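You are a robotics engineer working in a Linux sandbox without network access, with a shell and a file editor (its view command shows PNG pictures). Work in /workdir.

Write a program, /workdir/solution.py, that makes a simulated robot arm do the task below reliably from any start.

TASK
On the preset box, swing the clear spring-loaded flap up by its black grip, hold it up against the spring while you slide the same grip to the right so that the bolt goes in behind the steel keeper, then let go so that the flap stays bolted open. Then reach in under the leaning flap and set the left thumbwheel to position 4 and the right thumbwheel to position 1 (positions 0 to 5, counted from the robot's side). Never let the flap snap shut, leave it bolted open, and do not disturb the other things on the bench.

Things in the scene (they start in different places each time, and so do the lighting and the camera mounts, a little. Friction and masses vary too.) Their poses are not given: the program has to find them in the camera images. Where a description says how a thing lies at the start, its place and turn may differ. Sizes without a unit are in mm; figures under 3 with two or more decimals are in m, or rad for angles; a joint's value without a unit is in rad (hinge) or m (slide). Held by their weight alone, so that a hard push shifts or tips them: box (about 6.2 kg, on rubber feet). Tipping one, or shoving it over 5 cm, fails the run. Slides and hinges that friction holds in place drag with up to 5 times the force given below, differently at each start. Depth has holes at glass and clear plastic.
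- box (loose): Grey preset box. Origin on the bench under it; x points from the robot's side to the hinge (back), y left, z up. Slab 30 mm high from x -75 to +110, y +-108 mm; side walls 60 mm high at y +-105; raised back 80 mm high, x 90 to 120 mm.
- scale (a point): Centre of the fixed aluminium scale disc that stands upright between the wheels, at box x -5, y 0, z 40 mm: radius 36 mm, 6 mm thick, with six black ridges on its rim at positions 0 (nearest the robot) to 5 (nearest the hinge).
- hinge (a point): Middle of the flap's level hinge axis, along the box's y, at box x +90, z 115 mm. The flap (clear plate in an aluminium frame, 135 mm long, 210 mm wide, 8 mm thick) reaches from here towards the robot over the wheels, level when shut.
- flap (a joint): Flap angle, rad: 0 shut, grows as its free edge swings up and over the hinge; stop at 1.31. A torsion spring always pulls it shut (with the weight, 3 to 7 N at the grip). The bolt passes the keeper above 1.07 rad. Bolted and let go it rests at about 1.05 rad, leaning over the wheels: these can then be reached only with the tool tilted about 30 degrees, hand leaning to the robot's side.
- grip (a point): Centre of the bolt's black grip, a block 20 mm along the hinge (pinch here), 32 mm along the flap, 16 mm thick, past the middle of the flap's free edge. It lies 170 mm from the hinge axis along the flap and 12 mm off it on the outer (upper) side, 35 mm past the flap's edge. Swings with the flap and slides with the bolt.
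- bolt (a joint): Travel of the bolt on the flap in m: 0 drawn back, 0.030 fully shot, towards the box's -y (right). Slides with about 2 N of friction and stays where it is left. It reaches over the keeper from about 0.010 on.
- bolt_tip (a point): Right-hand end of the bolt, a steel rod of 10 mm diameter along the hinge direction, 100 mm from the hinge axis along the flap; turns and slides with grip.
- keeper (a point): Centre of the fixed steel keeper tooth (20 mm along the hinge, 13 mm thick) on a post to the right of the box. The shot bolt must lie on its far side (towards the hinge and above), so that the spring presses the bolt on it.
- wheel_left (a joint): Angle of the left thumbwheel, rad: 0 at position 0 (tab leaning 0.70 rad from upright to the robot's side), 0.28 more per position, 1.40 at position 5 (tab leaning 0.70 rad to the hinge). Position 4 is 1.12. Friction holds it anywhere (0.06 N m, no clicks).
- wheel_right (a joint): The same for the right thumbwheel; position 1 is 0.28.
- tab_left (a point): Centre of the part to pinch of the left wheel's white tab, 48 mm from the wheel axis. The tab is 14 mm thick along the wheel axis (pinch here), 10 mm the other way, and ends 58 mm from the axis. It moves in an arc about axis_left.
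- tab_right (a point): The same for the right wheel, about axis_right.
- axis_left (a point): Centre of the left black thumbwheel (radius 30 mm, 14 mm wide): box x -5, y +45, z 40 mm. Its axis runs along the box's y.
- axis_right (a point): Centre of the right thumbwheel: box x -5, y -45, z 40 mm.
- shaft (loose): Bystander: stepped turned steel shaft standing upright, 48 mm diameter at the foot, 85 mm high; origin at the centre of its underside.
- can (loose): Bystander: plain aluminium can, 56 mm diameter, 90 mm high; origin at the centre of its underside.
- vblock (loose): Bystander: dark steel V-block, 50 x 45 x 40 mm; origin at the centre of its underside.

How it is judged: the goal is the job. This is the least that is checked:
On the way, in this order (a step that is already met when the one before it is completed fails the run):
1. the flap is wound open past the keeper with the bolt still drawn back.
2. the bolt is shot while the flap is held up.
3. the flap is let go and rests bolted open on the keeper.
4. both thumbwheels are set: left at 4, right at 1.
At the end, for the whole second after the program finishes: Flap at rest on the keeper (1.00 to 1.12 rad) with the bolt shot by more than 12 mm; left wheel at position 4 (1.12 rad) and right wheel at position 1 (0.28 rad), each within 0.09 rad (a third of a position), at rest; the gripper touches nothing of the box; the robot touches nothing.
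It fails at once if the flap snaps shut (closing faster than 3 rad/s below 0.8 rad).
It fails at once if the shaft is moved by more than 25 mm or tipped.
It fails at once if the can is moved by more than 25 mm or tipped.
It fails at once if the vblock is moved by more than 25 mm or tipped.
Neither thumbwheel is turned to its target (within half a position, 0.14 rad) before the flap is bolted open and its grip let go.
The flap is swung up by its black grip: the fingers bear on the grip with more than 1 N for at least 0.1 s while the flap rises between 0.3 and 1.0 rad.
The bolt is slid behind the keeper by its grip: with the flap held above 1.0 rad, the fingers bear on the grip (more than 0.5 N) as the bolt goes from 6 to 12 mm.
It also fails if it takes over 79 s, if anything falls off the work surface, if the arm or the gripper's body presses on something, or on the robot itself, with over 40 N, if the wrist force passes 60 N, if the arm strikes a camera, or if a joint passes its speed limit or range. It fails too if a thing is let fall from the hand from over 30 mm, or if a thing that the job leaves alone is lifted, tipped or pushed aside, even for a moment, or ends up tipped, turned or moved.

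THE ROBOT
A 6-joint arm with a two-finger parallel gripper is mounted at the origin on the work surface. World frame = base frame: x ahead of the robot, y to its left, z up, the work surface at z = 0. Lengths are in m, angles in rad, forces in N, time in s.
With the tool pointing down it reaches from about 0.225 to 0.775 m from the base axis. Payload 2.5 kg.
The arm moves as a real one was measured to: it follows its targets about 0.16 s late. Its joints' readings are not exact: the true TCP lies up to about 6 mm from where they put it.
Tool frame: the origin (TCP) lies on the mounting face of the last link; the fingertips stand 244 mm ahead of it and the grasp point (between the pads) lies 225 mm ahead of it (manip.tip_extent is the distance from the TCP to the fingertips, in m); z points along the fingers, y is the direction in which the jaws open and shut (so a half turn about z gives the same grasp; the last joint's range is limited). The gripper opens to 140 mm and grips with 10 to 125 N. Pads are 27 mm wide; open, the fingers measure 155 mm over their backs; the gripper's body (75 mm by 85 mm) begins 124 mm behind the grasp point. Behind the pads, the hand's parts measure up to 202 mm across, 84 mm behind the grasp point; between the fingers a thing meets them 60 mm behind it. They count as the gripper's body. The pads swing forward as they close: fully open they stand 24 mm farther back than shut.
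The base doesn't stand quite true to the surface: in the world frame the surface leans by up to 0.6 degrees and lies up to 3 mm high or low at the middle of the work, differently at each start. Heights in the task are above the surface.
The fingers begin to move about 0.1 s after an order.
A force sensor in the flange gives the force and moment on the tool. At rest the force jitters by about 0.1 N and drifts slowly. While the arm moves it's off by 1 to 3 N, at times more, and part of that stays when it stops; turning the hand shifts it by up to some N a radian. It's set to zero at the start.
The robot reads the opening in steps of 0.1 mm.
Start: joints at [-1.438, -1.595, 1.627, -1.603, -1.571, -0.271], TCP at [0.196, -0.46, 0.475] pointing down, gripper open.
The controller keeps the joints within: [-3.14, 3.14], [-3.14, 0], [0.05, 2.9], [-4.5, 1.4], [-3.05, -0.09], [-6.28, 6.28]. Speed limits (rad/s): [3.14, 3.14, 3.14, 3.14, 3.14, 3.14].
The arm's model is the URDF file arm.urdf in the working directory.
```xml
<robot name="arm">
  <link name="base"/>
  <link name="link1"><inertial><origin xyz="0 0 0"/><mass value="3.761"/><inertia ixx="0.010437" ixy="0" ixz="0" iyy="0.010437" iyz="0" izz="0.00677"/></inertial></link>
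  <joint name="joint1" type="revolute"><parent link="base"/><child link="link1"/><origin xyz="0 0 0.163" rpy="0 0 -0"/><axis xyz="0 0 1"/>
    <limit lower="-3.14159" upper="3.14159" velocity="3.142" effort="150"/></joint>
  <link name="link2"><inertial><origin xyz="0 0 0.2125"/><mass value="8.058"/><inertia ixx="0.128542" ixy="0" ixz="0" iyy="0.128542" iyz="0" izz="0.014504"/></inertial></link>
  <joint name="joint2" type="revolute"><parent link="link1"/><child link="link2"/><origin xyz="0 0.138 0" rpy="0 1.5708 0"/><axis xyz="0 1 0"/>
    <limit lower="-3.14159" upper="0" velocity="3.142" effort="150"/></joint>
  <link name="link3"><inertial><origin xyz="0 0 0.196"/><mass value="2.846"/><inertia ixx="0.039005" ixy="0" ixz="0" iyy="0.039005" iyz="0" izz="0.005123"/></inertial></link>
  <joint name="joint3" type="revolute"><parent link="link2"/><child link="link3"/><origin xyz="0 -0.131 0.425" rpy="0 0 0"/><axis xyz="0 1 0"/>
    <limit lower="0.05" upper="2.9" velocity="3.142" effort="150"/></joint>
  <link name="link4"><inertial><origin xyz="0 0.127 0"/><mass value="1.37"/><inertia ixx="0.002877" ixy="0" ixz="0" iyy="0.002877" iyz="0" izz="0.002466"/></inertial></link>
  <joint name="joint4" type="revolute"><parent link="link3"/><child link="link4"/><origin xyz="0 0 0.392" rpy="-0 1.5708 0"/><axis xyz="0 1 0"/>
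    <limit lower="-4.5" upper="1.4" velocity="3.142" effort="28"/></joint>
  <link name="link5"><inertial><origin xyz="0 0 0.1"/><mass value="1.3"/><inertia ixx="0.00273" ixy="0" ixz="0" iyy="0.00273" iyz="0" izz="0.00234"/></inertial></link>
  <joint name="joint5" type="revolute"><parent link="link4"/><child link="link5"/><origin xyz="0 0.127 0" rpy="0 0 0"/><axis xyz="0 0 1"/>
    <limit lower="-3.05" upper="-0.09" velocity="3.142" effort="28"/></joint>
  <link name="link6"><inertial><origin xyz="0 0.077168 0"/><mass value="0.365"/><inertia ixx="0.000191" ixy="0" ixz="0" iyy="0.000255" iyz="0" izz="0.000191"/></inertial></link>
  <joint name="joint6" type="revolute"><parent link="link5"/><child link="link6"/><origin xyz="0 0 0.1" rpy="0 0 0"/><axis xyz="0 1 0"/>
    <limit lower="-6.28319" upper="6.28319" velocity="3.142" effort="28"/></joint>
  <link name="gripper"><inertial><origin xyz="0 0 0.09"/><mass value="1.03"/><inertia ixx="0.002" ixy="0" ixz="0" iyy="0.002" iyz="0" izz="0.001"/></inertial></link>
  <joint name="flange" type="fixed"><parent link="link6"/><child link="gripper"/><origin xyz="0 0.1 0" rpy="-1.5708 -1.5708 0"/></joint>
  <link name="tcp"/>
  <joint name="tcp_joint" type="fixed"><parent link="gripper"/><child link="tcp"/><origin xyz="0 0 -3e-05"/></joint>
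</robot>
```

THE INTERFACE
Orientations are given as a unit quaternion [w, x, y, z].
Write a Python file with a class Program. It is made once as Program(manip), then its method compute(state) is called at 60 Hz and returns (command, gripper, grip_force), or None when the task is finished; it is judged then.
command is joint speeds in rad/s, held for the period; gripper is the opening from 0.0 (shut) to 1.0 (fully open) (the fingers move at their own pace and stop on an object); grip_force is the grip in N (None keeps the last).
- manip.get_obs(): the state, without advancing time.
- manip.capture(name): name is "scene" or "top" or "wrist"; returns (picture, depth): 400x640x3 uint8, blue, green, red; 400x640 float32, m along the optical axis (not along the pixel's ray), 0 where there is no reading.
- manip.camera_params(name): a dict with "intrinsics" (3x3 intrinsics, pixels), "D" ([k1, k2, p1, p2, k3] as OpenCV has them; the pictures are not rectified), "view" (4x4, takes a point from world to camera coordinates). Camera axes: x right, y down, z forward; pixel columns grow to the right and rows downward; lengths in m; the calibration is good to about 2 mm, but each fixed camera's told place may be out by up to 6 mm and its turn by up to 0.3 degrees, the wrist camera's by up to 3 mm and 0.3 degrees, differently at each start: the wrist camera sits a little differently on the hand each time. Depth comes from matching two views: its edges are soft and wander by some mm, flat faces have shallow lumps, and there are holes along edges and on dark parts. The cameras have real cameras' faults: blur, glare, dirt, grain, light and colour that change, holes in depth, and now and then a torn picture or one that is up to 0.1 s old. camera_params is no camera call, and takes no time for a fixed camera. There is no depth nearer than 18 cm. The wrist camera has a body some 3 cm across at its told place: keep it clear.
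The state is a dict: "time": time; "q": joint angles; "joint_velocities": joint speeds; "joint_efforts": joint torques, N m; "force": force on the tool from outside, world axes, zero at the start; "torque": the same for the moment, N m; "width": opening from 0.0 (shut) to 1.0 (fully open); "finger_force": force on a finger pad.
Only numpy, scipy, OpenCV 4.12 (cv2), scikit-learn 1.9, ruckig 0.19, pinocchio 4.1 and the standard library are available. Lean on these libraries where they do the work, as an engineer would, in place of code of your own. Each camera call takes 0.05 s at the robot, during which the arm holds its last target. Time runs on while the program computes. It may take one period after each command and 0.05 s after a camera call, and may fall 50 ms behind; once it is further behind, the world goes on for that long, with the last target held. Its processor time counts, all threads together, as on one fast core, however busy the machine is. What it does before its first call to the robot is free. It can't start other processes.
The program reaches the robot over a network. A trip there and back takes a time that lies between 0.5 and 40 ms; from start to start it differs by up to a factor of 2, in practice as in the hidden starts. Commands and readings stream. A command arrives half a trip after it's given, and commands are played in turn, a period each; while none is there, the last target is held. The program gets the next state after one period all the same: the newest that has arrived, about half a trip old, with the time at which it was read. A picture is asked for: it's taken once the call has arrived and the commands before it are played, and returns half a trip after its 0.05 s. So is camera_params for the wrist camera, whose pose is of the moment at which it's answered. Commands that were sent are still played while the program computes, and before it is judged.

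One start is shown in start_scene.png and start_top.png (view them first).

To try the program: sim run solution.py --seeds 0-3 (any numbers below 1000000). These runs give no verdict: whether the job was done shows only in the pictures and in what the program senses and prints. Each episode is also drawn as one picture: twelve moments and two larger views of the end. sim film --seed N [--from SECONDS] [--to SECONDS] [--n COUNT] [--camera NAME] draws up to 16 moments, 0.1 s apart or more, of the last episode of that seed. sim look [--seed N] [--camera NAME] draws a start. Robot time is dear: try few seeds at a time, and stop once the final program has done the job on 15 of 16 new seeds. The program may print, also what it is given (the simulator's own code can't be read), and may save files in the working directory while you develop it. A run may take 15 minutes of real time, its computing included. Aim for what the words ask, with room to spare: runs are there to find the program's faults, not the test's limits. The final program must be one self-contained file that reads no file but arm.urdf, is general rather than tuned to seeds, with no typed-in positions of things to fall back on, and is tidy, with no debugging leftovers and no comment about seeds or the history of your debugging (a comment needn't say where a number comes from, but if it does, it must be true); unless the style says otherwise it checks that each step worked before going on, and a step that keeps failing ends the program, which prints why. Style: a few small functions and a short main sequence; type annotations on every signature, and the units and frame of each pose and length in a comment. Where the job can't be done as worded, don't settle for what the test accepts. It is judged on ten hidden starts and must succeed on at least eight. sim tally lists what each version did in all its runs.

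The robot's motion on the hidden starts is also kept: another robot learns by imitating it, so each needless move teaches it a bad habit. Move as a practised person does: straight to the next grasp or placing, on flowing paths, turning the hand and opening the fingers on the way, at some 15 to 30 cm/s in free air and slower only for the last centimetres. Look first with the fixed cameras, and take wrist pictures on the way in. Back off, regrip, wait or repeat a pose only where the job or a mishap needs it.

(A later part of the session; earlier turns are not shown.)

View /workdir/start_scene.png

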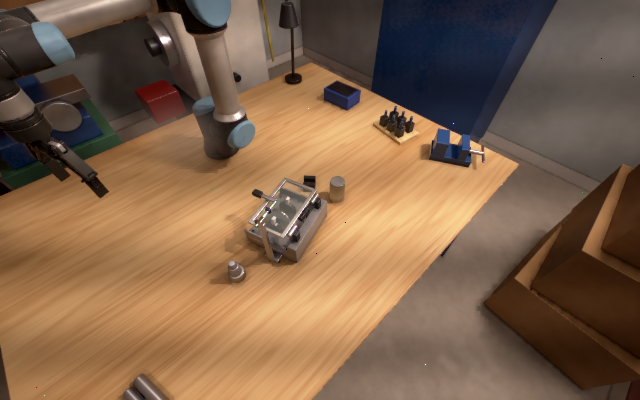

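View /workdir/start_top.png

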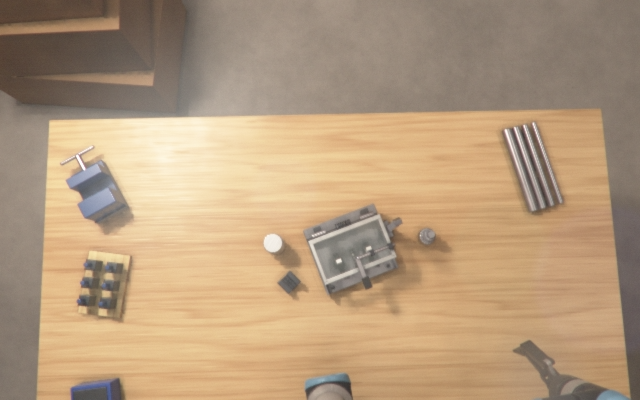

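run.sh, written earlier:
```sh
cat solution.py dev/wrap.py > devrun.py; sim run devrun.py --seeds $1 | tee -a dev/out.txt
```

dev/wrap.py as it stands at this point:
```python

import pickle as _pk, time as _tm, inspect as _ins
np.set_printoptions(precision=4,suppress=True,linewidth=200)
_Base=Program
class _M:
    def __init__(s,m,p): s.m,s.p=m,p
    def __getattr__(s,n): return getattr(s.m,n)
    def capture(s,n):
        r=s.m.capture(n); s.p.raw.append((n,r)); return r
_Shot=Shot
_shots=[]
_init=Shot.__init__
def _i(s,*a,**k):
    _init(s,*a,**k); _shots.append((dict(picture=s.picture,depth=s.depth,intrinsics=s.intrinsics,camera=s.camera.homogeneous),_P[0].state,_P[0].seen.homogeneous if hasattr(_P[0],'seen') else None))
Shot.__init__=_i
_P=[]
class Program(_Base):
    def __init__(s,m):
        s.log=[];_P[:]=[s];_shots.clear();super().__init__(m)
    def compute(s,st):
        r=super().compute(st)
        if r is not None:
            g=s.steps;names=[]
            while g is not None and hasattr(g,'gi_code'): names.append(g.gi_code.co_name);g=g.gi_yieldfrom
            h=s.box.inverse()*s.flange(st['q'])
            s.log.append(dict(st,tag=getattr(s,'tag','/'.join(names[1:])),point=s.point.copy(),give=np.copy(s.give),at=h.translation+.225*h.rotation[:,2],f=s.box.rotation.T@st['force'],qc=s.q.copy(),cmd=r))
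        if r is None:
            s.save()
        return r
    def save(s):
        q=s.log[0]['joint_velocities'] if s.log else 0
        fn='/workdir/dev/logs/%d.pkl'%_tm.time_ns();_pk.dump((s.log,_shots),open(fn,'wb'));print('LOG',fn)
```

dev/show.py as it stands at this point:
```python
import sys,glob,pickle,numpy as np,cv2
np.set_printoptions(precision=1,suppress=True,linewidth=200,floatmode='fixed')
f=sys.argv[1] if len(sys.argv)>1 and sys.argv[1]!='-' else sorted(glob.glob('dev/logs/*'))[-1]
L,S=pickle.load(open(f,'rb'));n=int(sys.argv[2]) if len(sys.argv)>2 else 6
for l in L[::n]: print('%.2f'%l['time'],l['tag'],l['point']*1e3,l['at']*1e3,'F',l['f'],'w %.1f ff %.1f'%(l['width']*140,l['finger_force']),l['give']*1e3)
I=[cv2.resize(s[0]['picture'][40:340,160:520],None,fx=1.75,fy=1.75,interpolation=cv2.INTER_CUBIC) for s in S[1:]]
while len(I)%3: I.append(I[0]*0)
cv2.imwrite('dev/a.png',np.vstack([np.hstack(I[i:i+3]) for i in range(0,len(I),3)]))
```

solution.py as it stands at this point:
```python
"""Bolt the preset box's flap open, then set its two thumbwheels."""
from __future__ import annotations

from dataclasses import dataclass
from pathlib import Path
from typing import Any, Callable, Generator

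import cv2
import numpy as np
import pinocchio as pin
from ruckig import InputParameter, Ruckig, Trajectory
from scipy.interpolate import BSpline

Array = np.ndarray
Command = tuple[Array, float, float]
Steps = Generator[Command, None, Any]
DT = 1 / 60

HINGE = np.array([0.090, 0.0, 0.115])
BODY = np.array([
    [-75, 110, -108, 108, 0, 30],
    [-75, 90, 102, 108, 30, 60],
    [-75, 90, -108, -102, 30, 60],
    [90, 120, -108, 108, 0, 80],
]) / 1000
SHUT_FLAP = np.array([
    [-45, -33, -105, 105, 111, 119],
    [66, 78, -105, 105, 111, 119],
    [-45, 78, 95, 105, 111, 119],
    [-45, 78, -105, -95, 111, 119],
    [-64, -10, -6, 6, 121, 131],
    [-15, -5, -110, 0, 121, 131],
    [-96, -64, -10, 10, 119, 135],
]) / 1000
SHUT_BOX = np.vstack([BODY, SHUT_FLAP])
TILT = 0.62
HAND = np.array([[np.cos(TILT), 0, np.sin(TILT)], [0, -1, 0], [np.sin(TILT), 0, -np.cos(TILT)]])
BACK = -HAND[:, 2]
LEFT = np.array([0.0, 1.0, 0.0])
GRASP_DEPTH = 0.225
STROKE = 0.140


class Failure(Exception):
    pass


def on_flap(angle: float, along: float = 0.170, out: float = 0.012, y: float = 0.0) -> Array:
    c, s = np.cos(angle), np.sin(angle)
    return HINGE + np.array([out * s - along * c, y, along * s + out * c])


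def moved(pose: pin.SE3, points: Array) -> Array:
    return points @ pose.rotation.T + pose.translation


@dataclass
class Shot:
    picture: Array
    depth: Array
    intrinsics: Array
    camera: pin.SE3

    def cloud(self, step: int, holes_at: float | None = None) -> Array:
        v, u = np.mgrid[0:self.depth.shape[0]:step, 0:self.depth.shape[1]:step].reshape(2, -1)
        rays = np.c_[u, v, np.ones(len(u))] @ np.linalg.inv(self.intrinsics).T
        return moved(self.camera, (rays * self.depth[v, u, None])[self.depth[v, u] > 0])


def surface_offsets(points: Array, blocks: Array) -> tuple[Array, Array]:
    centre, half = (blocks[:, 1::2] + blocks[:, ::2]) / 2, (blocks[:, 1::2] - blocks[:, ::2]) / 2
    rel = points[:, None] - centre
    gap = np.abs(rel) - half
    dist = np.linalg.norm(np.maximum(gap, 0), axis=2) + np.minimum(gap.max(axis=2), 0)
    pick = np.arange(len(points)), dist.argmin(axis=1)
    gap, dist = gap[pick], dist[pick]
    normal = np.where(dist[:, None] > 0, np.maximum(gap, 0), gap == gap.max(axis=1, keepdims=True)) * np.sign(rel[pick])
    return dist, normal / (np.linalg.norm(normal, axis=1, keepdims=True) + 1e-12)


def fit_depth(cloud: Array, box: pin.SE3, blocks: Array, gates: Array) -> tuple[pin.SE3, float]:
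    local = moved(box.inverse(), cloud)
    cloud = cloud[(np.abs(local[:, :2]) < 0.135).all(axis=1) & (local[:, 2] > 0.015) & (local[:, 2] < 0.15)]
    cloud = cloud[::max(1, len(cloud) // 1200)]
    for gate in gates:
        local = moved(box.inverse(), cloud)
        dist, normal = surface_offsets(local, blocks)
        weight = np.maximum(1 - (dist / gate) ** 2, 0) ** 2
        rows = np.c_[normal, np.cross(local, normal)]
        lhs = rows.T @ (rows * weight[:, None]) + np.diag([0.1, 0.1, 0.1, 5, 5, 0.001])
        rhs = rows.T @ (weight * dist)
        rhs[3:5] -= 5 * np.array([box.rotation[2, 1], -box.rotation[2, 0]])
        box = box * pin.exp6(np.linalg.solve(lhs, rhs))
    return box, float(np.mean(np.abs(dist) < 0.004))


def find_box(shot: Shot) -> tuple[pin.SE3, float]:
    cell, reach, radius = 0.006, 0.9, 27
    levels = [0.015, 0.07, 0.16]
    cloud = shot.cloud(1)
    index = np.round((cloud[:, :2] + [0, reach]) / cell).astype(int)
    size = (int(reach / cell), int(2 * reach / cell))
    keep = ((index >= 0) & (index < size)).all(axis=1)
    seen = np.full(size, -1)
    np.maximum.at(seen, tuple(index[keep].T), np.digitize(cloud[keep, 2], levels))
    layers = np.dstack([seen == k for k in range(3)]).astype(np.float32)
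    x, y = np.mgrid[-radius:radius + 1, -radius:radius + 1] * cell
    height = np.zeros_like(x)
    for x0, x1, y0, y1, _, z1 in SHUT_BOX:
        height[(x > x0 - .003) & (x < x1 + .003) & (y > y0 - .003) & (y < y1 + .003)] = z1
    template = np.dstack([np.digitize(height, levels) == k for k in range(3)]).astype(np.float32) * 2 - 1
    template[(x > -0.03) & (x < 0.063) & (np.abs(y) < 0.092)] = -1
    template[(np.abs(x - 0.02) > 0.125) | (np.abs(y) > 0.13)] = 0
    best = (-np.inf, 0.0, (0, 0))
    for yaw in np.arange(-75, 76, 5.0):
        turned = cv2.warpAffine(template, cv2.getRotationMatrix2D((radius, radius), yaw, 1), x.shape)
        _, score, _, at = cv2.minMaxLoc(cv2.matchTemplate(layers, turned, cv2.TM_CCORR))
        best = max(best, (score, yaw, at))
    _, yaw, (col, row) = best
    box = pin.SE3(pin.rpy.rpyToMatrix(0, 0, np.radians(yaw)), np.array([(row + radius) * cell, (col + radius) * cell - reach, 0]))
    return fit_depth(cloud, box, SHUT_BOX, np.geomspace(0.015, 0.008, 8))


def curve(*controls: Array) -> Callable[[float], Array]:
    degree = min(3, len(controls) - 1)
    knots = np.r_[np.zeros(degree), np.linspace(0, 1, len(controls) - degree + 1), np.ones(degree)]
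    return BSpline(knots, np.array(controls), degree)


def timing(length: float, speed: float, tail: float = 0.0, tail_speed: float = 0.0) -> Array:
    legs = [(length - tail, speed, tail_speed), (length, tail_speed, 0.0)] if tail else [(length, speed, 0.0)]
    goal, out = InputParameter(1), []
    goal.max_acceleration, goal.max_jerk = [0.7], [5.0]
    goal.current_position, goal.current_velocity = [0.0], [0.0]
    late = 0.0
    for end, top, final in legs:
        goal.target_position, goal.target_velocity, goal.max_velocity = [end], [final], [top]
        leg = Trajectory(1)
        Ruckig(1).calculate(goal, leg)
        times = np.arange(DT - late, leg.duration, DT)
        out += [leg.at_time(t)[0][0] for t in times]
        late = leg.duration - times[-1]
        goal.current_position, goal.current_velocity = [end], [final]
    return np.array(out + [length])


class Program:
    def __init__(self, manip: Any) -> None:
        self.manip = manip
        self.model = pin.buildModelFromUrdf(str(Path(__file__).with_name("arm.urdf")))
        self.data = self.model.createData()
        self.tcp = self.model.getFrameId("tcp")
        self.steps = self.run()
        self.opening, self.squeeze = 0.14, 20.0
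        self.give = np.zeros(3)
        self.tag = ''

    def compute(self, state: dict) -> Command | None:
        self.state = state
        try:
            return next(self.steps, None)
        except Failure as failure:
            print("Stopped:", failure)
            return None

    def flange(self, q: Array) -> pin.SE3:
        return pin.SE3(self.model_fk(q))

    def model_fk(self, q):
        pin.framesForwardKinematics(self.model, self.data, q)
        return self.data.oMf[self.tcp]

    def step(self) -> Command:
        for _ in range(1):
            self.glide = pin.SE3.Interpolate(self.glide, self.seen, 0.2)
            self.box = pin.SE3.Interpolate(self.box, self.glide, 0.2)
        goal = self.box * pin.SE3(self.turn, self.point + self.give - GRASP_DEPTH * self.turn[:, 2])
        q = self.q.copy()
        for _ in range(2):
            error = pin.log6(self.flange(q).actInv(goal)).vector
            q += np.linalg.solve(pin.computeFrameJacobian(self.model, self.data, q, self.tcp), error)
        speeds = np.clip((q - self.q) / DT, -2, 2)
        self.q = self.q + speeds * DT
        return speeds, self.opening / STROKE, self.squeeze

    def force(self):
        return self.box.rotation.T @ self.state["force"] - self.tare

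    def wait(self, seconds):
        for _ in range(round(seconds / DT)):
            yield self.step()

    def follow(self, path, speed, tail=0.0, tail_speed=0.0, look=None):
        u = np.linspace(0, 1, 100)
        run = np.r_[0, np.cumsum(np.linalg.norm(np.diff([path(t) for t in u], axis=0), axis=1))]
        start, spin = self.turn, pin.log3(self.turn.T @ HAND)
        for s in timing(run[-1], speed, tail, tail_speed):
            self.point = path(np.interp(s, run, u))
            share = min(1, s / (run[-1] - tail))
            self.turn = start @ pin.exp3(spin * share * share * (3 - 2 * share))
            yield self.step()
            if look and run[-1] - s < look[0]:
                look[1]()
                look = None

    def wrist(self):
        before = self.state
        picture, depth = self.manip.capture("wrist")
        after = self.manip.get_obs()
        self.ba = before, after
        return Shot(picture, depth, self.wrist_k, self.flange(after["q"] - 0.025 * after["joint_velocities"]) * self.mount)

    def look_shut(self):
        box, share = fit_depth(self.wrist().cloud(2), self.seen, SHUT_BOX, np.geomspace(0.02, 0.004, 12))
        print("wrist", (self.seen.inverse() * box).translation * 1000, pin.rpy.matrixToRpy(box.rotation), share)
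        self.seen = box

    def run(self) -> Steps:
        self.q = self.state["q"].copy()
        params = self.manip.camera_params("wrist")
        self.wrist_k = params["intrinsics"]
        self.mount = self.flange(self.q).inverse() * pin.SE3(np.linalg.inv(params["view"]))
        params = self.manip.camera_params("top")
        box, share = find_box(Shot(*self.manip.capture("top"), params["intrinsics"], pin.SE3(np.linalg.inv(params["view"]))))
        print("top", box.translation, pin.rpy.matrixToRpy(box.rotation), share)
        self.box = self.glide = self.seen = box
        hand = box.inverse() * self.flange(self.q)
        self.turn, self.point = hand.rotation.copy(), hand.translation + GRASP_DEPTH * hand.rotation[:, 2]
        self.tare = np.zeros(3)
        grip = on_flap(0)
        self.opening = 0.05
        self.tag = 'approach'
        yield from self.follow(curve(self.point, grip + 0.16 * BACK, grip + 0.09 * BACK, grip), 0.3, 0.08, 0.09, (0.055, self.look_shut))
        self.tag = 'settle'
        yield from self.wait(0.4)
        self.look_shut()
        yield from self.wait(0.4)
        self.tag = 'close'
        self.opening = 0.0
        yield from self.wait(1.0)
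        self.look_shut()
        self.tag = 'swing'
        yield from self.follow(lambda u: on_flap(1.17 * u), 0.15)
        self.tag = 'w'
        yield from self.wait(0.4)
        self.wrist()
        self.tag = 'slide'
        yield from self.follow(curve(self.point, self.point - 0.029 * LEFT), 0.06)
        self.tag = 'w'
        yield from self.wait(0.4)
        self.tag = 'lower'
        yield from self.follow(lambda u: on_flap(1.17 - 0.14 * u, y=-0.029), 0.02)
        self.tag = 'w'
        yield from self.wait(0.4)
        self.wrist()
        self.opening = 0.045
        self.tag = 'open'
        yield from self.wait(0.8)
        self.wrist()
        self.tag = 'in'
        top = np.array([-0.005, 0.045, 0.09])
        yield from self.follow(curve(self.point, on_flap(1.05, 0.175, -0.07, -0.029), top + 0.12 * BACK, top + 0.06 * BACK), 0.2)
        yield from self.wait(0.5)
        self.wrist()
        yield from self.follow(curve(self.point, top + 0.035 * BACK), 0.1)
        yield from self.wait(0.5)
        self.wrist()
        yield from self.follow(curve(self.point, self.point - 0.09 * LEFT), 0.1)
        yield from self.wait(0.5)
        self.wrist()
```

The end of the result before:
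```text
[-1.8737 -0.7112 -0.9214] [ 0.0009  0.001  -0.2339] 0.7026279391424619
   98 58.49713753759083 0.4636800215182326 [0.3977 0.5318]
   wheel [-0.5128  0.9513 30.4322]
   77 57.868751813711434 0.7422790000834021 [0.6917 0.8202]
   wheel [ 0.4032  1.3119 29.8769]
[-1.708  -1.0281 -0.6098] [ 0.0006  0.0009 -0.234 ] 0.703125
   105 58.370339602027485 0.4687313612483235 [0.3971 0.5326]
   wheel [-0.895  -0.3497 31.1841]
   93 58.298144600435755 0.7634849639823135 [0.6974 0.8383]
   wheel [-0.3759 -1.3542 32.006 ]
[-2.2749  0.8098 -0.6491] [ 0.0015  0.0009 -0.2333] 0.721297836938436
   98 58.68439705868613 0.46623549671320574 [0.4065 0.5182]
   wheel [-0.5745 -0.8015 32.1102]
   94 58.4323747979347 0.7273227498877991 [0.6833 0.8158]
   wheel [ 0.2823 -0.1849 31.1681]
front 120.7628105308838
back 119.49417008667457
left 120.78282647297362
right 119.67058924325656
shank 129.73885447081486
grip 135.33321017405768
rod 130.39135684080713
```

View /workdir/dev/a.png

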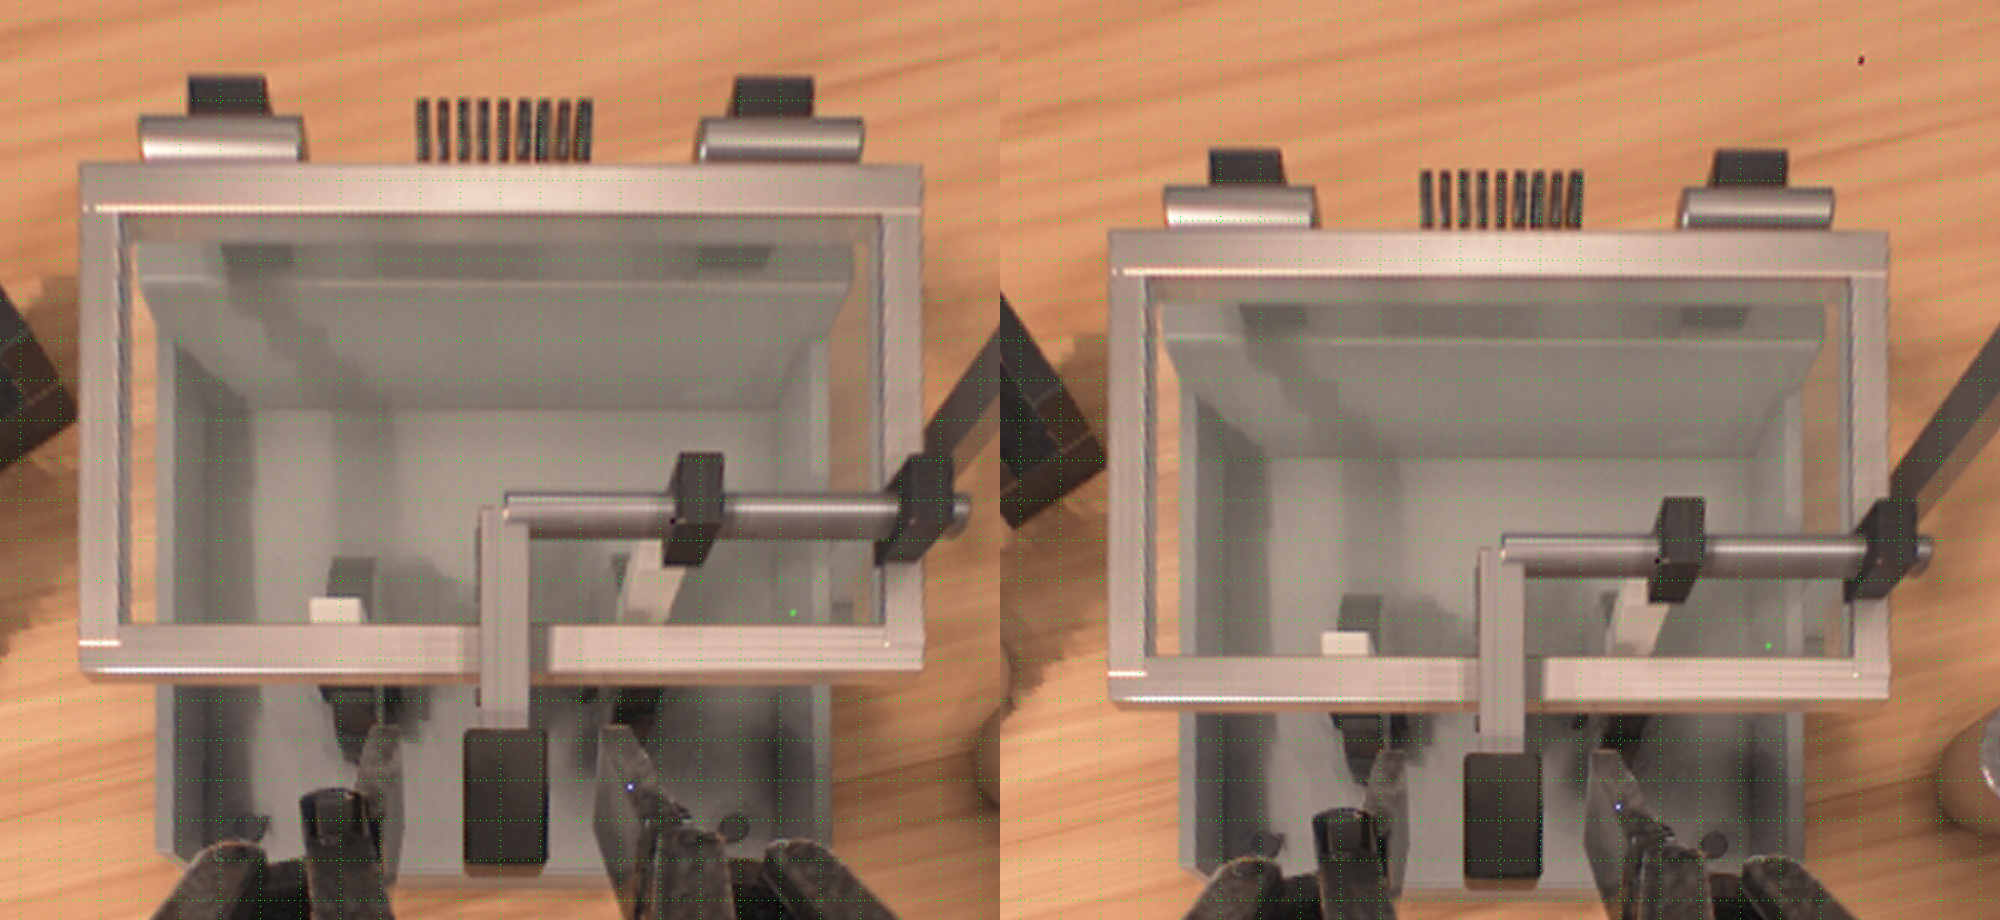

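```bash
cd /workdir; cp solution.py dev/v1_solution.py; cat > solution.py <<'E'
"""Bolt the preset box's flap open, then set its two thumbwheels.

Units are m, rad, N and s unless a comment says otherwise. Frames: "world" is the robot's base frame;
"box" has its origin on the bench under the box, x towards the hinge, y left, z up.
A "hand pose" is six numbers in the box frame: the grasp point's x, y, z (m), then roll, tilt, yaw (rad).
At zero angles the fingers point down and shut along y, with the camera on the hinge's side;
a positive tilt leans the hand to the robot's side.
"""
from __future__ import annotations

from dataclasses import dataclass
from pathlib import Path
from typing import Any, Callable, Generator

import cv2
import numpy as np
import pinocchio as pin
from ruckig import InputParameter, Ruckig, Trajectory
from scipy.interpolate import BSpline
from scipy.ndimage import map_coordinates

Array = np.ndarray
Command = tuple[Array, float, float]  # joint speeds (rad/s), opening (0 to 1), grip force (N)
Steps = Generator[Command, None, Any]  # a piece of the job, one command per period
Curve = Callable[[float], Array]  # hand pose as a function of progress from 0 to 1

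# The box as blocks: x0, x1, y0, y1, z0, z1 in the box frame, written in mm and kept in m.
BODY = np.array([
    [-75, 110, -108, 108, 0, 30],  # slab
    [-75, 90, 102, 108, 30, 60],  # side walls
    [-75, 90, -108, -102, 30, 60],
    [90, 120, -108, 108, 0, 80],  # raised back
]) / 1000
SHUT_BOX = np.vstack([BODY, np.array([
    [-45, -33, -105, 105, 110, 120],  # the shut flap's frame
    [70, 82, -105, 105, 110, 120],
    [-45, 82, 95, 105, 110, 120],
    [-45, 82, -105, -95, 110, 120],
    [-64, -10, -6, 6, 120, 129],  # the grip's shank
    [-15, -5, -110, 0, 120, 130],  # bolt
    [-96, -64, -10, 10, 119, 135],  # grip
]) / 1000])
HINGE = np.array([0.090, 0.0, 0.115])  # m, box frame
GRIP = np.array([-0.080, 0.0, 0.127])  # m, box frame, with the flap shut
GRIP_WIDTH, TAB_WIDTH = 0.020, 0.014  # m, between the pads
FLAP_HELD, FLAP_RESTING = 1.16, 1.05  # rad: held clear of the keeper; lying on it
BOLT_TRAVEL = 0.0295  # m, just short of the bolt's stop
TAB_END, TAB_HALF = 0.058, 0.005  # m: from the wheel's axis to the tab's end; half its thickness along the arc
UPRIGHT = 0.70  # rad, wheel angle at which its tab stands upright
WHEEL_TOLERANCE = 0.035  # rad

DT = 1 / 60  # s
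LAG = 0.16  # s by which the arm trails its target
GRASP_DEPTH = 0.225  # m from the TCP to the grasp point, along the tool's z
STROKE, READY = 0.140, 0.048  # m between the pads: fully open; ready to pinch
PINCH_FORCE = 25.0  # N
FORCE_LIMIT = 35.0  # N of change in the wrist force at which a move is given up
WHEEL_TILT = 0.62  # rad: keeps the wrist camera under the raised grip
ELBOW_RANGE = (0.6, 2.7)  # rad: short of full stretch, and of the wrist meeting the upper arm
FAST, LOOKING = 0.30, 0.09  # m/s: in free air; while a wrist picture is taken
TRIES = 3
SIDEWAYS = np.array([0.0, 1.0, 0.0, 0.0, 0.0, 0.0])  # hand pose step of 1 m to the left


@dataclass(frozen=True)
class Wheel:
    name: str
    y: float  # m, box frame
    target: float  # rad

    def point(self, angle: float | Array, radius: float, across: float = 0.0) -> Array:
        """Point (m, box frame) of the tab, `radius` m from the axis and `across` m to the hinge's side."""
        s, c = np.sin(angle - UPRIGHT), np.cos(angle - UPRIGHT)
        return np.stack([-0.005 + radius * s + across * c, self.y + 0 * s, 0.040 + radius * c - across * s], axis=-1)


WHEELS = (Wheel("left", 0.045, 1.12), Wheel("right", -0.045, 0.28))


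class Failure(Exception):
    """A step that could not be done; the message says why."""


# ---------------------------------------------------------------- seeing

def transform(pose: pin.SE3, points: Array) -> Array:
    """Points (m) taken from the pose's own frame to its parent's."""
    return points @ pose.rotation.T + pose.translation


@dataclass
class Shot:
    picture: Array
    depth: Array  # m along the optical axis
    intrinsics: Array  # pixels
    camera: pin.SE3  # m, camera to world

    def cloud(self, step: int) -> Array:
        """Depth readings of every `step`th row and column as points (m, world frame)."""
        v, u = np.array(np.nonzero(self.depth[::step, ::step])) * step
        rays = np.c_[u, v, np.ones(len(u))] @ np.linalg.inv(self.intrinsics).T
        return transform(self.camera, rays * self.depth[v, u, None])

    def brightness(self, points: Array) -> Array:
        """Grey value of the picture at points (m, world frame)."""
        u, v, w = np.moveaxis(transform(self.camera.inverse(), points) @ self.intrinsics.T, -1, 0)
        grey = cv2.GaussianBlur(cv2.cvtColor(self.picture, cv2.COLOR_BGR2GRAY).astype(np.float32), (0, 0), 0.6)
        return map_coordinates(grey, [v / w, u / w], order=1)


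def nearest_faces(points: Array, blocks: Array) -> tuple[Array, Array]:
    """Signed distance (m) from each point (m, box frame) to the blocks, and the outward normal there."""
    low, high = blocks[:, ::2], blocks[:, 1::2]
    offset = points[:, None] - (low + high) / 2
    gap = np.abs(offset) - (high - low) / 2
    distance = np.linalg.norm(np.maximum(gap, 0), axis=2) + np.minimum(gap.max(axis=2), 0)
    nearest = np.arange(len(points)), distance.argmin(axis=1)
    gap, distance = gap[nearest], distance[nearest]
    normal = np.where(distance[:, None] > 0, np.maximum(gap, 0), gap == gap.max(axis=1, keepdims=True))
    return distance, np.sign(offset[nearest]) * normal / np.linalg.norm(normal, axis=1, keepdims=True)


def fit_box(cloud: Array, box: pin.SE3, blocks: Array, noise: float) -> tuple[pin.SE3, float]:
    """Refine `box` (m, box to world) on a cloud (m, world frame) that is good to about `noise` m.

    Also returns the share of the points over the box that lie on the blocks.
    """
    x, y, z = transform(box.inverse(), cloud).T
    cloud = cloud[(np.abs(x) < 0.13) & (np.abs(y) < 0.125) & (z > 0.012) & (z < blocks.max(axis=0)[5] + 0.015)]
    if len(cloud) < 300:
        return box, 0.0
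    cloud = cloud[np.random.default_rng(0).permutation(len(cloud))[:1500]]
    level = 3.0  # weight that keeps the box about level
    for gate in np.geomspace(0.020, noise, 12):
        points = transform(box.inverse(), cloud)
        distance, normal = nearest_faces(points, blocks)
        weight = np.maximum(1 - (distance / gate) ** 2, 0) ** 2
        rows = np.c_[normal, np.cross(points, normal)]
        lean = np.array([0, 0, 0, box.rotation[2, 1], -box.rotation[2, 0], 0])
        stiffness = rows.T @ (rows * weight[:, None]) + np.diag([0.1, 0.1, 0.1, level, level, 0.001])
        box = box * pin.exp6(np.linalg.solve(stiffness, rows.T @ (weight * distance) - level * lean))
    return box, float(np.mean(np.abs(distance) < noise))


def search_box(cloud: Array) -> pin.SE3:
    """Rough pose (m, box to world) of the shut box, by matching its height map to a cloud (m, world frame)."""
    cell, reach, half = 0.006, 0.84, 27  # m per cell; m searched ahead and to each side; cells in half a template
    levels = [0.015, 0.07, 0.16]  # m: tops of the bench's, the body's and the flap's layer
    index = np.round((cloud[:, :2] + [0, reach]) / cell).astype(int)
    seen = np.full((round(reach / cell), round(2 * reach / cell)), -1)
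    inside = ((index >= 0) & (index < seen.shape)).all(axis=1)
    np.maximum.at(seen, tuple(index[inside].T), np.digitize(cloud[inside, 2], levels))
    layers = (seen[..., None] == np.arange(3)).astype(np.float32)

    x, y = np.mgrid[-half:half + 1, -half:half + 1] * cell  # m, box frame
    height = np.zeros_like(x)
    for x0, x1, y0, y1, _, z1 in SHUT_BOX + np.tile([-cell / 2, cell / 2], 3):
        height[(x > x0) & (x < x1) & (y > y0) & (y < y1)] = z1
    template = np.where(np.digitize(height, levels)[..., None] == np.arange(3), 1, -1).astype(np.float32)
    template[(x > -0.030) & (x < 0.066) & (np.abs(y) < 0.092)] = -1  # the clear plate gives no depth
    template[(np.abs(x - 0.02) > 0.125) | (np.abs(y) > 0.13)] = 0

    matches = []
    for degrees in range(-72, 73, 6):
        turned = cv2.warpAffine(template, cv2.getRotationMatrix2D((half, half), degrees, 1), x.shape)
        _, score, _, corner = cv2.minMaxLoc(cv2.matchTemplate(layers, turned, cv2.TM_CCORR))
        matches.append((score, degrees, corner))
    _, degrees, (column, row) = max(matches)
    return pin.SE3(pin.rpy.rpyToMatrix(0, 0, np.radians(degrees)),
                   np.array([(row + half) * cell, (column + half) * cell - reach, 0]))


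def wheel_angle(shot: Shot, box: pin.SE3, points: Array, wheel: Wheel) -> float | None:
    """Angle (rad) of a wheel: roughly from its tab's end among `points` (m, box frame), then from that end's edges."""
    x, y, z = (points - wheel.point(0.0, 0.0)).T
    angles = np.arctan2(x, z) + UPRIGHT
    angles = angles[(np.abs(y) < 0.005) & (np.abs(np.hypot(x, z) - TAB_END) < 0.003) & (np.abs(angles - UPRIGHT) < 0.85)]
    if len(angles) < 15:
        return None
    rough = np.median(angles)
    candidates = rough + np.linspace(-0.07, 0.07, 57)
    sides = np.array([wheel.point(candidates, TAB_END, edge + side)
                      for edge in (-TAB_HALF, TAB_HALF) for side in (-0.001, 0.001)])
    strips = sides[:, :, None] + np.linspace(-0.004, 0.004, 7)[:, None] * SIDEWAYS[:3]
    grey = shot.brightness(transform(box, strips)).mean(axis=2)
    contrast = np.sqrt(np.abs(grey[1] - grey[0])) + np.sqrt(np.abs(grey[3] - grey[2]))
    print("   DBG", wheel.name, len(angles), "depth %.3f edge %.3f" % (rough, candidates[contrast.argmax()]))
    return float(candidates[contrast.argmax()])


# ---------------------------------------------------------------- hand poses and paths

def to_tcp(hand: Array) -> pin.SE3:
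    """The TCP (m, tool to box) of a hand pose."""
    rotation = pin.rpy.rpyToMatrix(hand[3], -hand[4], hand[5]) @ np.diag([1.0, -1.0, -1.0])
    return pin.SE3(rotation, hand[:3] - GRASP_DEPTH * rotation[:, 2])


def to_hand(tcp: pin.SE3) -> Array:
    """The hand pose of a TCP (m, tool to box)."""
    angles = pin.rpy.matrixToRpy(tcp.rotation @ np.diag([1.0, -1.0, -1.0]))
    return np.r_[tcp.translation + GRASP_DEPTH * tcp.rotation[:, 2], angles * [1, -1, 1]]


def backed_off(hand: Array, distance: float) -> Array:
    """The hand pose drawn back `distance` m along the fingers."""
    return hand - np.r_[distance * to_tcp(hand).rotation[:, 2], 0, 0, 0]


def swung(hand: Array, angle: float) -> Array:
    """The hand pose turned with the flap by `angle` rad about the hinge."""
    rotation = pin.rpy.rpyToMatrix(0, angle, 0)
    return to_hand(pin.SE3(rotation, HINGE - rotation @ HINGE) * to_tcp(hand))


def spline(*hands: Array) -> Curve:
    """A smooth path from the first hand pose to the last that cuts the corners at the others."""
    degree = min(3, len(hands) - 1)
    knots = np.r_[np.zeros(degree), np.linspace(0, 1, len(hands) - degree + 1), np.ones(degree)]
    return BSpline(knots, np.array(hands), degree)


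def schedule(path: Curve, first: float, top: float, last: float) -> Array:
    """Progress along a path at each period, for the given speeds (m/s); turning counts 0.2 m a radian."""
    progress = np.linspace(0, 1, 60)
    moves = np.diff([path(u) for u in progress], axis=0) * [1, 1, 1, 0.2, 0.2, 0.2]
    distance = np.r_[0, np.cumsum(np.linalg.norm(moves, axis=1))]
    goal, plan = InputParameter(1), Trajectory(1)
    goal.current_position, goal.current_velocity = [0.0], [first]
    goal.target_position, goal.target_velocity = [distance[-1]], [last]
    goal.max_velocity, goal.max_acceleration, goal.max_jerk = [top], [0.7], [5.0]
    Ruckig(1).calculate(goal, plan)
    times = np.linspace(0, plan.duration, max(1, round(plan.duration / DT)) + 1)[1:]
    return np.interp([plan.at_time(t)[0][0] for t in times], distance, progress)


# ---------------------------------------------------------------- the arm

class Arm:
    """Moves the hand in the box frame and takes the pictures."""

    def __init__(self, manip: Any) -> None:
        self.manip = manip
        self.model = pin.buildModelFromUrdf(str(Path(__file__).with_name("arm.urdf")))
        self.data = self.model.createData()
        self.frame = self.model.getFrameId("tcp")
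        self.state = manip.get_obs()
        self.q = np.array(self.state["q"])  # rad, joint targets
        self.box = pin.SE3.Identity()  # m, box to world
        self.hand = to_hand(self.tcp(self.q))  # target hand pose
        self.speed = 0.0  # m/s along the path
        self.opening = STROKE  # m
        self.free_force = np.zeros(3)  # N, world frame: the reading with nothing in the hand
        wrist = manip.camera_params("wrist")
        self.wrist_intrinsics = wrist["intrinsics"]
        self.mount = (pin.SE3(wrist["view"]) * self.tcp(self.q)).inverse()  # m, wrist camera to tool

    def tcp(self, q: Array) -> pin.SE3:
        """The TCP (m, tool to world) at joint angles q."""
        pin.framesForwardKinematics(self.model, self.data, q)
        return self.data.oMf[self.frame].copy()

    def joints_for(self, hand: Array, rounds: int) -> Array:
        """Joint angles (rad) for a hand pose, by Newton steps from the present targets."""
        goal, q = self.box * to_tcp(hand), self.q
        for _ in range(rounds):
            error = pin.log6(self.tcp(q).actInv(goal)).vector
            change = np.linalg.solve(pin.computeFrameJacobian(self.model, self.data, q, self.frame), error)
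            q = q + change / max(1.0, np.abs(change).max() / 0.2)
        return q

    def set_box(self, box: pin.SE3) -> None:
        """Take a better pose of the box (m, box to world) without moving the hand."""
        self.box = box
        self.hand = to_hand(box.actInv(self.tcp(self.q)))

    def force(self) -> Array:
        """Force on the hand (N, box frame)."""
        return self.box.rotation.T @ (self.state["force"] - self.free_force)

    def holds(self, width: float) -> bool:
        """Whether the pads press on something about `width` m thick."""
        return abs(self.state["width"] * STROKE - width) < 0.004 and self.state["finger_force"] > PINCH_FORCE / 3

    def top_shot(self) -> Shot:
        params = self.manip.camera_params("top")
        return Shot(*self.manip.capture("top"), params["intrinsics"], pin.SE3(params["view"]).inverse())

    def wrist_shot(self) -> Shot:
        picture, depth = self.manip.capture("wrist")
        state = self.manip.get_obs()
        q = state["q"] - 0.05 * state["joint_velocities"]  # the picture dates from the start of the call
        return Shot(picture, depth, self.wrist_intrinsics, self.tcp(q) * self.mount)

    def command(self) -> Command:
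        """One period's command towards the target hand pose."""
        speeds = (self.joints_for(self.hand, 2) - self.q) / DT
        speeds /= max(1.0, np.abs(speeds).max() / 2.5)
        self.q = self.q + speeds * DT
        return speeds, self.opening / STROKE, PINCH_FORCE

    def wait(self, seconds: float) -> Steps:
        self.speed = 0.0
        for _ in range(round(seconds / DT)):
            yield self.command()

    def move(self, path: Curve, speed: float, end_speed: float = 0.0, guided: bool = False,
             until: Callable[[], bool] | None = None) -> Steps:
        """Follow a path at `speed` m/s; returns whether `until` ended it early.

        A guided move gives way to forces across the path, so that a hinge can lead the hand.
        """
        previous, give = path(0.0), np.zeros(6)
        for progress in schedule(path, self.speed, speed, end_speed):
            hand, force = path(progress), self.force()
            if np.linalg.norm(force) > FORCE_LIMIT:
                raise Failure(f"the hand met a force of {np.linalg.norm(force):.0f} N")
            if until and until():
                self.speed = 0.0
                return True
            if guided:
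                ahead = (hand - previous)[:3] / (np.linalg.norm((hand - previous)[:3]) + 1e-12)
                across = force - ahead * (force @ ahead)
                give[:3] += 0.0004 * DT * across * max(0.0, 1 - 4.0 / (np.linalg.norm(across) + 1e-9))  # m/s per N over 4 N
            self.hand, previous = hand + give, hand
            yield self.command()
        self.speed = end_speed
        return False

    def close(self) -> Steps:
        """Shut the fingers on what lies between them."""
        self.opening = 0.0
        yield from self.wait(0.1)
        self.free_force = self.state["force"].copy()
        for _ in range(60):
            if self.state["finger_force"] > PINCH_FORCE / 2:
                break
            yield self.command()
        yield from self.wait(0.08)

    def release(self) -> Steps:
        self.opening = READY
        yield from self.wait(0.25)


# ---------------------------------------------------------------- the flap

def find_box(arm: Arm) -> None:
    """Locate the box with the top camera."""
    for _ in range(TRIES):
        cloud = arm.top_shot().cloud(1)
        box, share = fit_box(cloud, search_box(cloud), SHUT_BOX, 0.008)
        print("   DBG top", box.translation, pin.rpy.matrixToRpy(box.rotation), share)
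        if share > 0.45:
            return arm.set_box(box)
    raise Failure("the top camera does not show the shut box")


def refine_box(arm: Arm) -> None:
    """Correct the shut box's pose with the wrist camera."""
    for _ in range(TRIES):
        box, share = fit_box(arm.wrist_shot().cloud(2), arm.box, SHUT_BOX, 0.004)
        print("   DBG wrist", arm.box.actInv(box).translation * 1000, pin.rpy.matrixToRpy(box.rotation), share)
        if share > 0.55:
            return arm.set_box(box)
    raise Failure("the wrist camera does not show the shut box")


def grip_pose(arm: Arm) -> Array:
    """The hand pose at the grip whose tilt leaves the elbow most room at both ends of the swing."""
    def room(hand: Array) -> float:
        folded, stretched = (arm.joints_for(swung(hand, angle), 25)[2] for angle in (0.0, FLAP_HELD))
        return min(ELBOW_RANGE[1] - folded, (stretched - ELBOW_RANGE[0]) / 2.5)

    return max((np.r_[GRIP, 0, tilt, 0] for tilt in np.arange(0.5, 0.95, 0.04)), key=room)


def take_grip(arm: Arm) -> Steps:
    """Reach for the black grip, looking on the way in, and pinch it."""
    grip = grip_pose(arm)
    arm.opening = READY
    yield from arm.move(spline(arm.hand, backed_off(grip, 0.15), backed_off(grip, 0.12), backed_off(grip, 0.08)), FAST, LOOKING)
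    for _ in range(TRIES):
        yield from arm.move(spline(arm.hand, backed_off(grip, 0.055)), LOOKING, LOOKING)
        refine_box(arm)
        yield from arm.move(spline(arm.hand, backed_off(arm.hand, -0.012), backed_off(grip, 0.025), grip), LOOKING)
        yield from arm.wait(0.08)
        yield from arm.close()
        refine_box(arm)
        print("   DBG grip", arm.hand * 1000, arm.force(), arm.state["width"] * 140, arm.q[2])
        if arm.holds(GRIP_WIDTH) and np.linalg.norm(arm.hand[:3] - GRIP) < 0.012:
            return
        yield from arm.release()
        yield from arm.move(spline(arm.hand, backed_off(grip, 0.08)), FAST)
    raise Failure("could not pinch the grip")


def swing(arm: Arm, angle: float, speed: float, end_speed: float = 0.0, until: Callable[[], bool] | None = None) -> Steps:
    """Turn the held flap by `angle` rad at `speed` m/s; returns whether `until` ended it early."""
    start = arm.hand
    return (yield from arm.move(lambda u: swung(start, u * angle), speed, end_speed, True, until))


def bolt_flap(arm: Arm) -> Steps:
    """Swing the flap up, shoot the bolt and lay it on the keeper."""
    shut = arm.hand
    outward = np.array([np.sin(FLAP_RESTING), 0, np.cos(FLAP_RESTING)])  # box frame, the way the keeper pushes
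    yield from swing(arm, FLAP_HELD, 0.26)
    for _ in range(TRIES):
        if not arm.holds(GRIP_WIDTH):
            raise Failure("the grip slipped out of the fingers")
        yield from arm.move(spline(arm.hand, arm.hand - (BOLT_TRAVEL + arm.hand[1] - shut[1]) * SIDEWAYS), 0.07)
        yield from swing(arm, FLAP_RESTING + 0.02 - FLAP_HELD, 0.08, 0.018)
        load = arm.force() @ outward
        print("   DBG load", arm.force(), arm.q[2])
        if (yield from swing(arm, -0.09, 0.018, until=lambda: arm.force() @ outward > load + 4.0)):
            print("   DBG contact", shut[4] - to_hand(arm.box.actInv(arm.tcp(arm.state["q"])))[4])
            return (yield from arm.release())
        yield from arm.move(spline(arm.hand, arm.hand + BOLT_TRAVEL * SIDEWAYS), 0.07)
        yield from swing(arm, FLAP_HELD - (shut[4] - arm.hand[4]), 0.1)
    yield from swing(arm, -FLAP_HELD, 0.15)
    yield from arm.release()
    raise Failure("the bolt does not catch on the keeper; the flap is shut again")


# ---------------------------------------------------------------- the wheels

def read_wheels(arm: Arm, *wheels: Wheel) -> list[float]:
    """Angles (rad) of the wheels, measured against the box's body in one wrist picture."""
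    for _ in range(TRIES):
        shot = arm.wrist_shot()
        cloud = shot.cloud(1)
        box, share = fit_box(cloud, arm.box, BODY, 0.003)
        print("   DBG open", arm.box.actInv(box).translation * 1000, pin.rpy.matrixToRpy(box.rotation), share)
        points = transform(box.inverse(), cloud)
        angles = [wheel_angle(shot, box, points, wheel) for wheel in wheels]
        if share > 0.5 and None not in angles:
            return angles
    raise Failure("the wrist camera does not show the tabs under the open flap")


def tab_pose(wheel: Wheel, angle: float) -> Array:
    """The hand pose that has the fingertips on the tab's end, clear of the wheel's rim."""
    return backed_off(np.r_[wheel.point(angle, 0.052), 0, WHEEL_TILT, 0], 0.010)


def duck_under_flap(arm: Arm) -> Steps:
    """Draw the fingers off the grip and come in under the flap, to where the camera sees both tabs."""
    view = np.array([-0.080, 0.030, 0.160, 0, WHEEL_TILT, 0])  # hand pose
    clear = arm.hand + [-0.050, 0, 0.005, 0, 0.4, 0]  # hand pose on the robot's side of the grip
    above = backed_off(view, 0.07) - view[1] / 2 * SIDEWAYS
    yield from arm.move(spline(arm.hand, clear, above, backed_off(view, 0.03), view), FAST, LOOKING)


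def set_wheel(arm: Arm, wheel: Wheel, angle: float, via: Array) -> Steps:
    """Go by the hand pose `via` to the tab that stands at `angle` rad, and turn it to its target."""
    for _ in range(TRIES + 1):
        tab = tab_pose(wheel, angle)
        path = spline(arm.hand, via, backed_off(tab, 0.045), backed_off(tab, 0.025), tab) if via is not None else spline(arm.hand, tab)
        yield from arm.move(path, 0.2)
        yield from arm.wait(0.08)
        yield from arm.close()
        print("   DBG tab", arm.force(), arm.state["width"] * 140, arm.q[2])
        if arm.holds(TAB_WIDTH):
            yield from arm.move(lambda u: tab_pose(wheel, angle + u * (wheel.target - angle)), 0.06, guided=True)
            yield from arm.wait(LAG)
            print("   DBG turned", arm.force(), (arm.hand - tab_pose(wheel, wheel.target)) * 1000)
        yield from arm.release()
        angle, = read_wheels(arm, wheel)
        if abs(angle - wheel.target) < WHEEL_TOLERANCE:
            print(f"The {wheel.name} wheel is at {angle:.3f} rad.")
            return
        via = None
    raise Failure(f"the {wheel.name} wheel stays at {angle:.2f} rad")


def job(arm: Arm) -> Steps:
    left, right = WHEELS
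    find_box(arm)
    yield from take_grip(arm)
    yield from bolt_flap(arm)
    yield from duck_under_flap(arm)
    left_angle, right_angle = read_wheels(arm, left, right)
    yield from set_wheel(arm, left, left_angle, backed_off(arm.hand, -0.012))
    yield from set_wheel(arm, right, right_angle, backed_off(arm.hand, 0.06))
    yield from arm.move(spline(arm.hand, backed_off(arm.hand, 0.06)), FAST)
    yield from arm.wait(2 * LAG)
    read_wheels(arm, left, right)  # DBG


class Program:
    def __init__(self, manip: Any) -> None:
        self.arm = Arm(manip)
        self.steps = job(self.arm)

    def compute(self, state: dict[str, Any]) -> Command | None:
        self.arm.state = state
        try:
            return next(self.steps, None)
        except Failure as failure:
            print(f"Stopped: {failure}.")
            return None
E
cat > dev/wrap.py <<'E'

import pickle as _pk, time as _tm
np.set_printoptions(precision=3,suppress=True,linewidth=200)
_Base=Program
_shots=[];_P=[]
_init=Shot.__init__
def _i(s,*a,**k):
    _init(s,*a,**k); _shots.append((dict(picture=s.picture,depth=s.depth,intrinsics=s.intrinsics,camera=s.camera.homogeneous),_P[0].arm.state,_P[0].arm.box.homogeneous))
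Shot.__init__=_i
class Program(_Base):
    def __init__(s,m):
        s.log=[];_P[:]=[s];_shots.clear();super().__init__(m)
    def compute(s,st):
        r=super().compute(st);a=s.arm
        if r is not None:
            g=s.steps;names=[]
            while g is not None and hasattr(g,'gi_code'): names.append(g.gi_code.co_name);g=g.gi_yieldfrom
            s.log.append(dict(st,tag='/'.join(names[1:]),hand=a.hand.copy(),at=to_hand(a.box.actInv(a.tcp(st['q']))),f=a.force(),qc=a.q.copy(),cmd=r))
        else:
            fn='/workdir/dev/logs/%d.pkl'%_tm.time_ns();_pk.dump((s.log,_shots),open(fn,'wb'));print('LOG',fn)
        return r
E
python - <<'E'
s=open('/workdir/dev/show.py').read()
s=s.replace("l['point']*1e3,l['at']*1e3","l['hand'][[0,1,2,4]]*1e3,l['at'][[0,1,2,4]]*1e3").replace(",l['give']*1e3","")
open('/workdir/dev/show.py','w').write(s)
E
sh dev/run.sh 0; python dev/show.py
```

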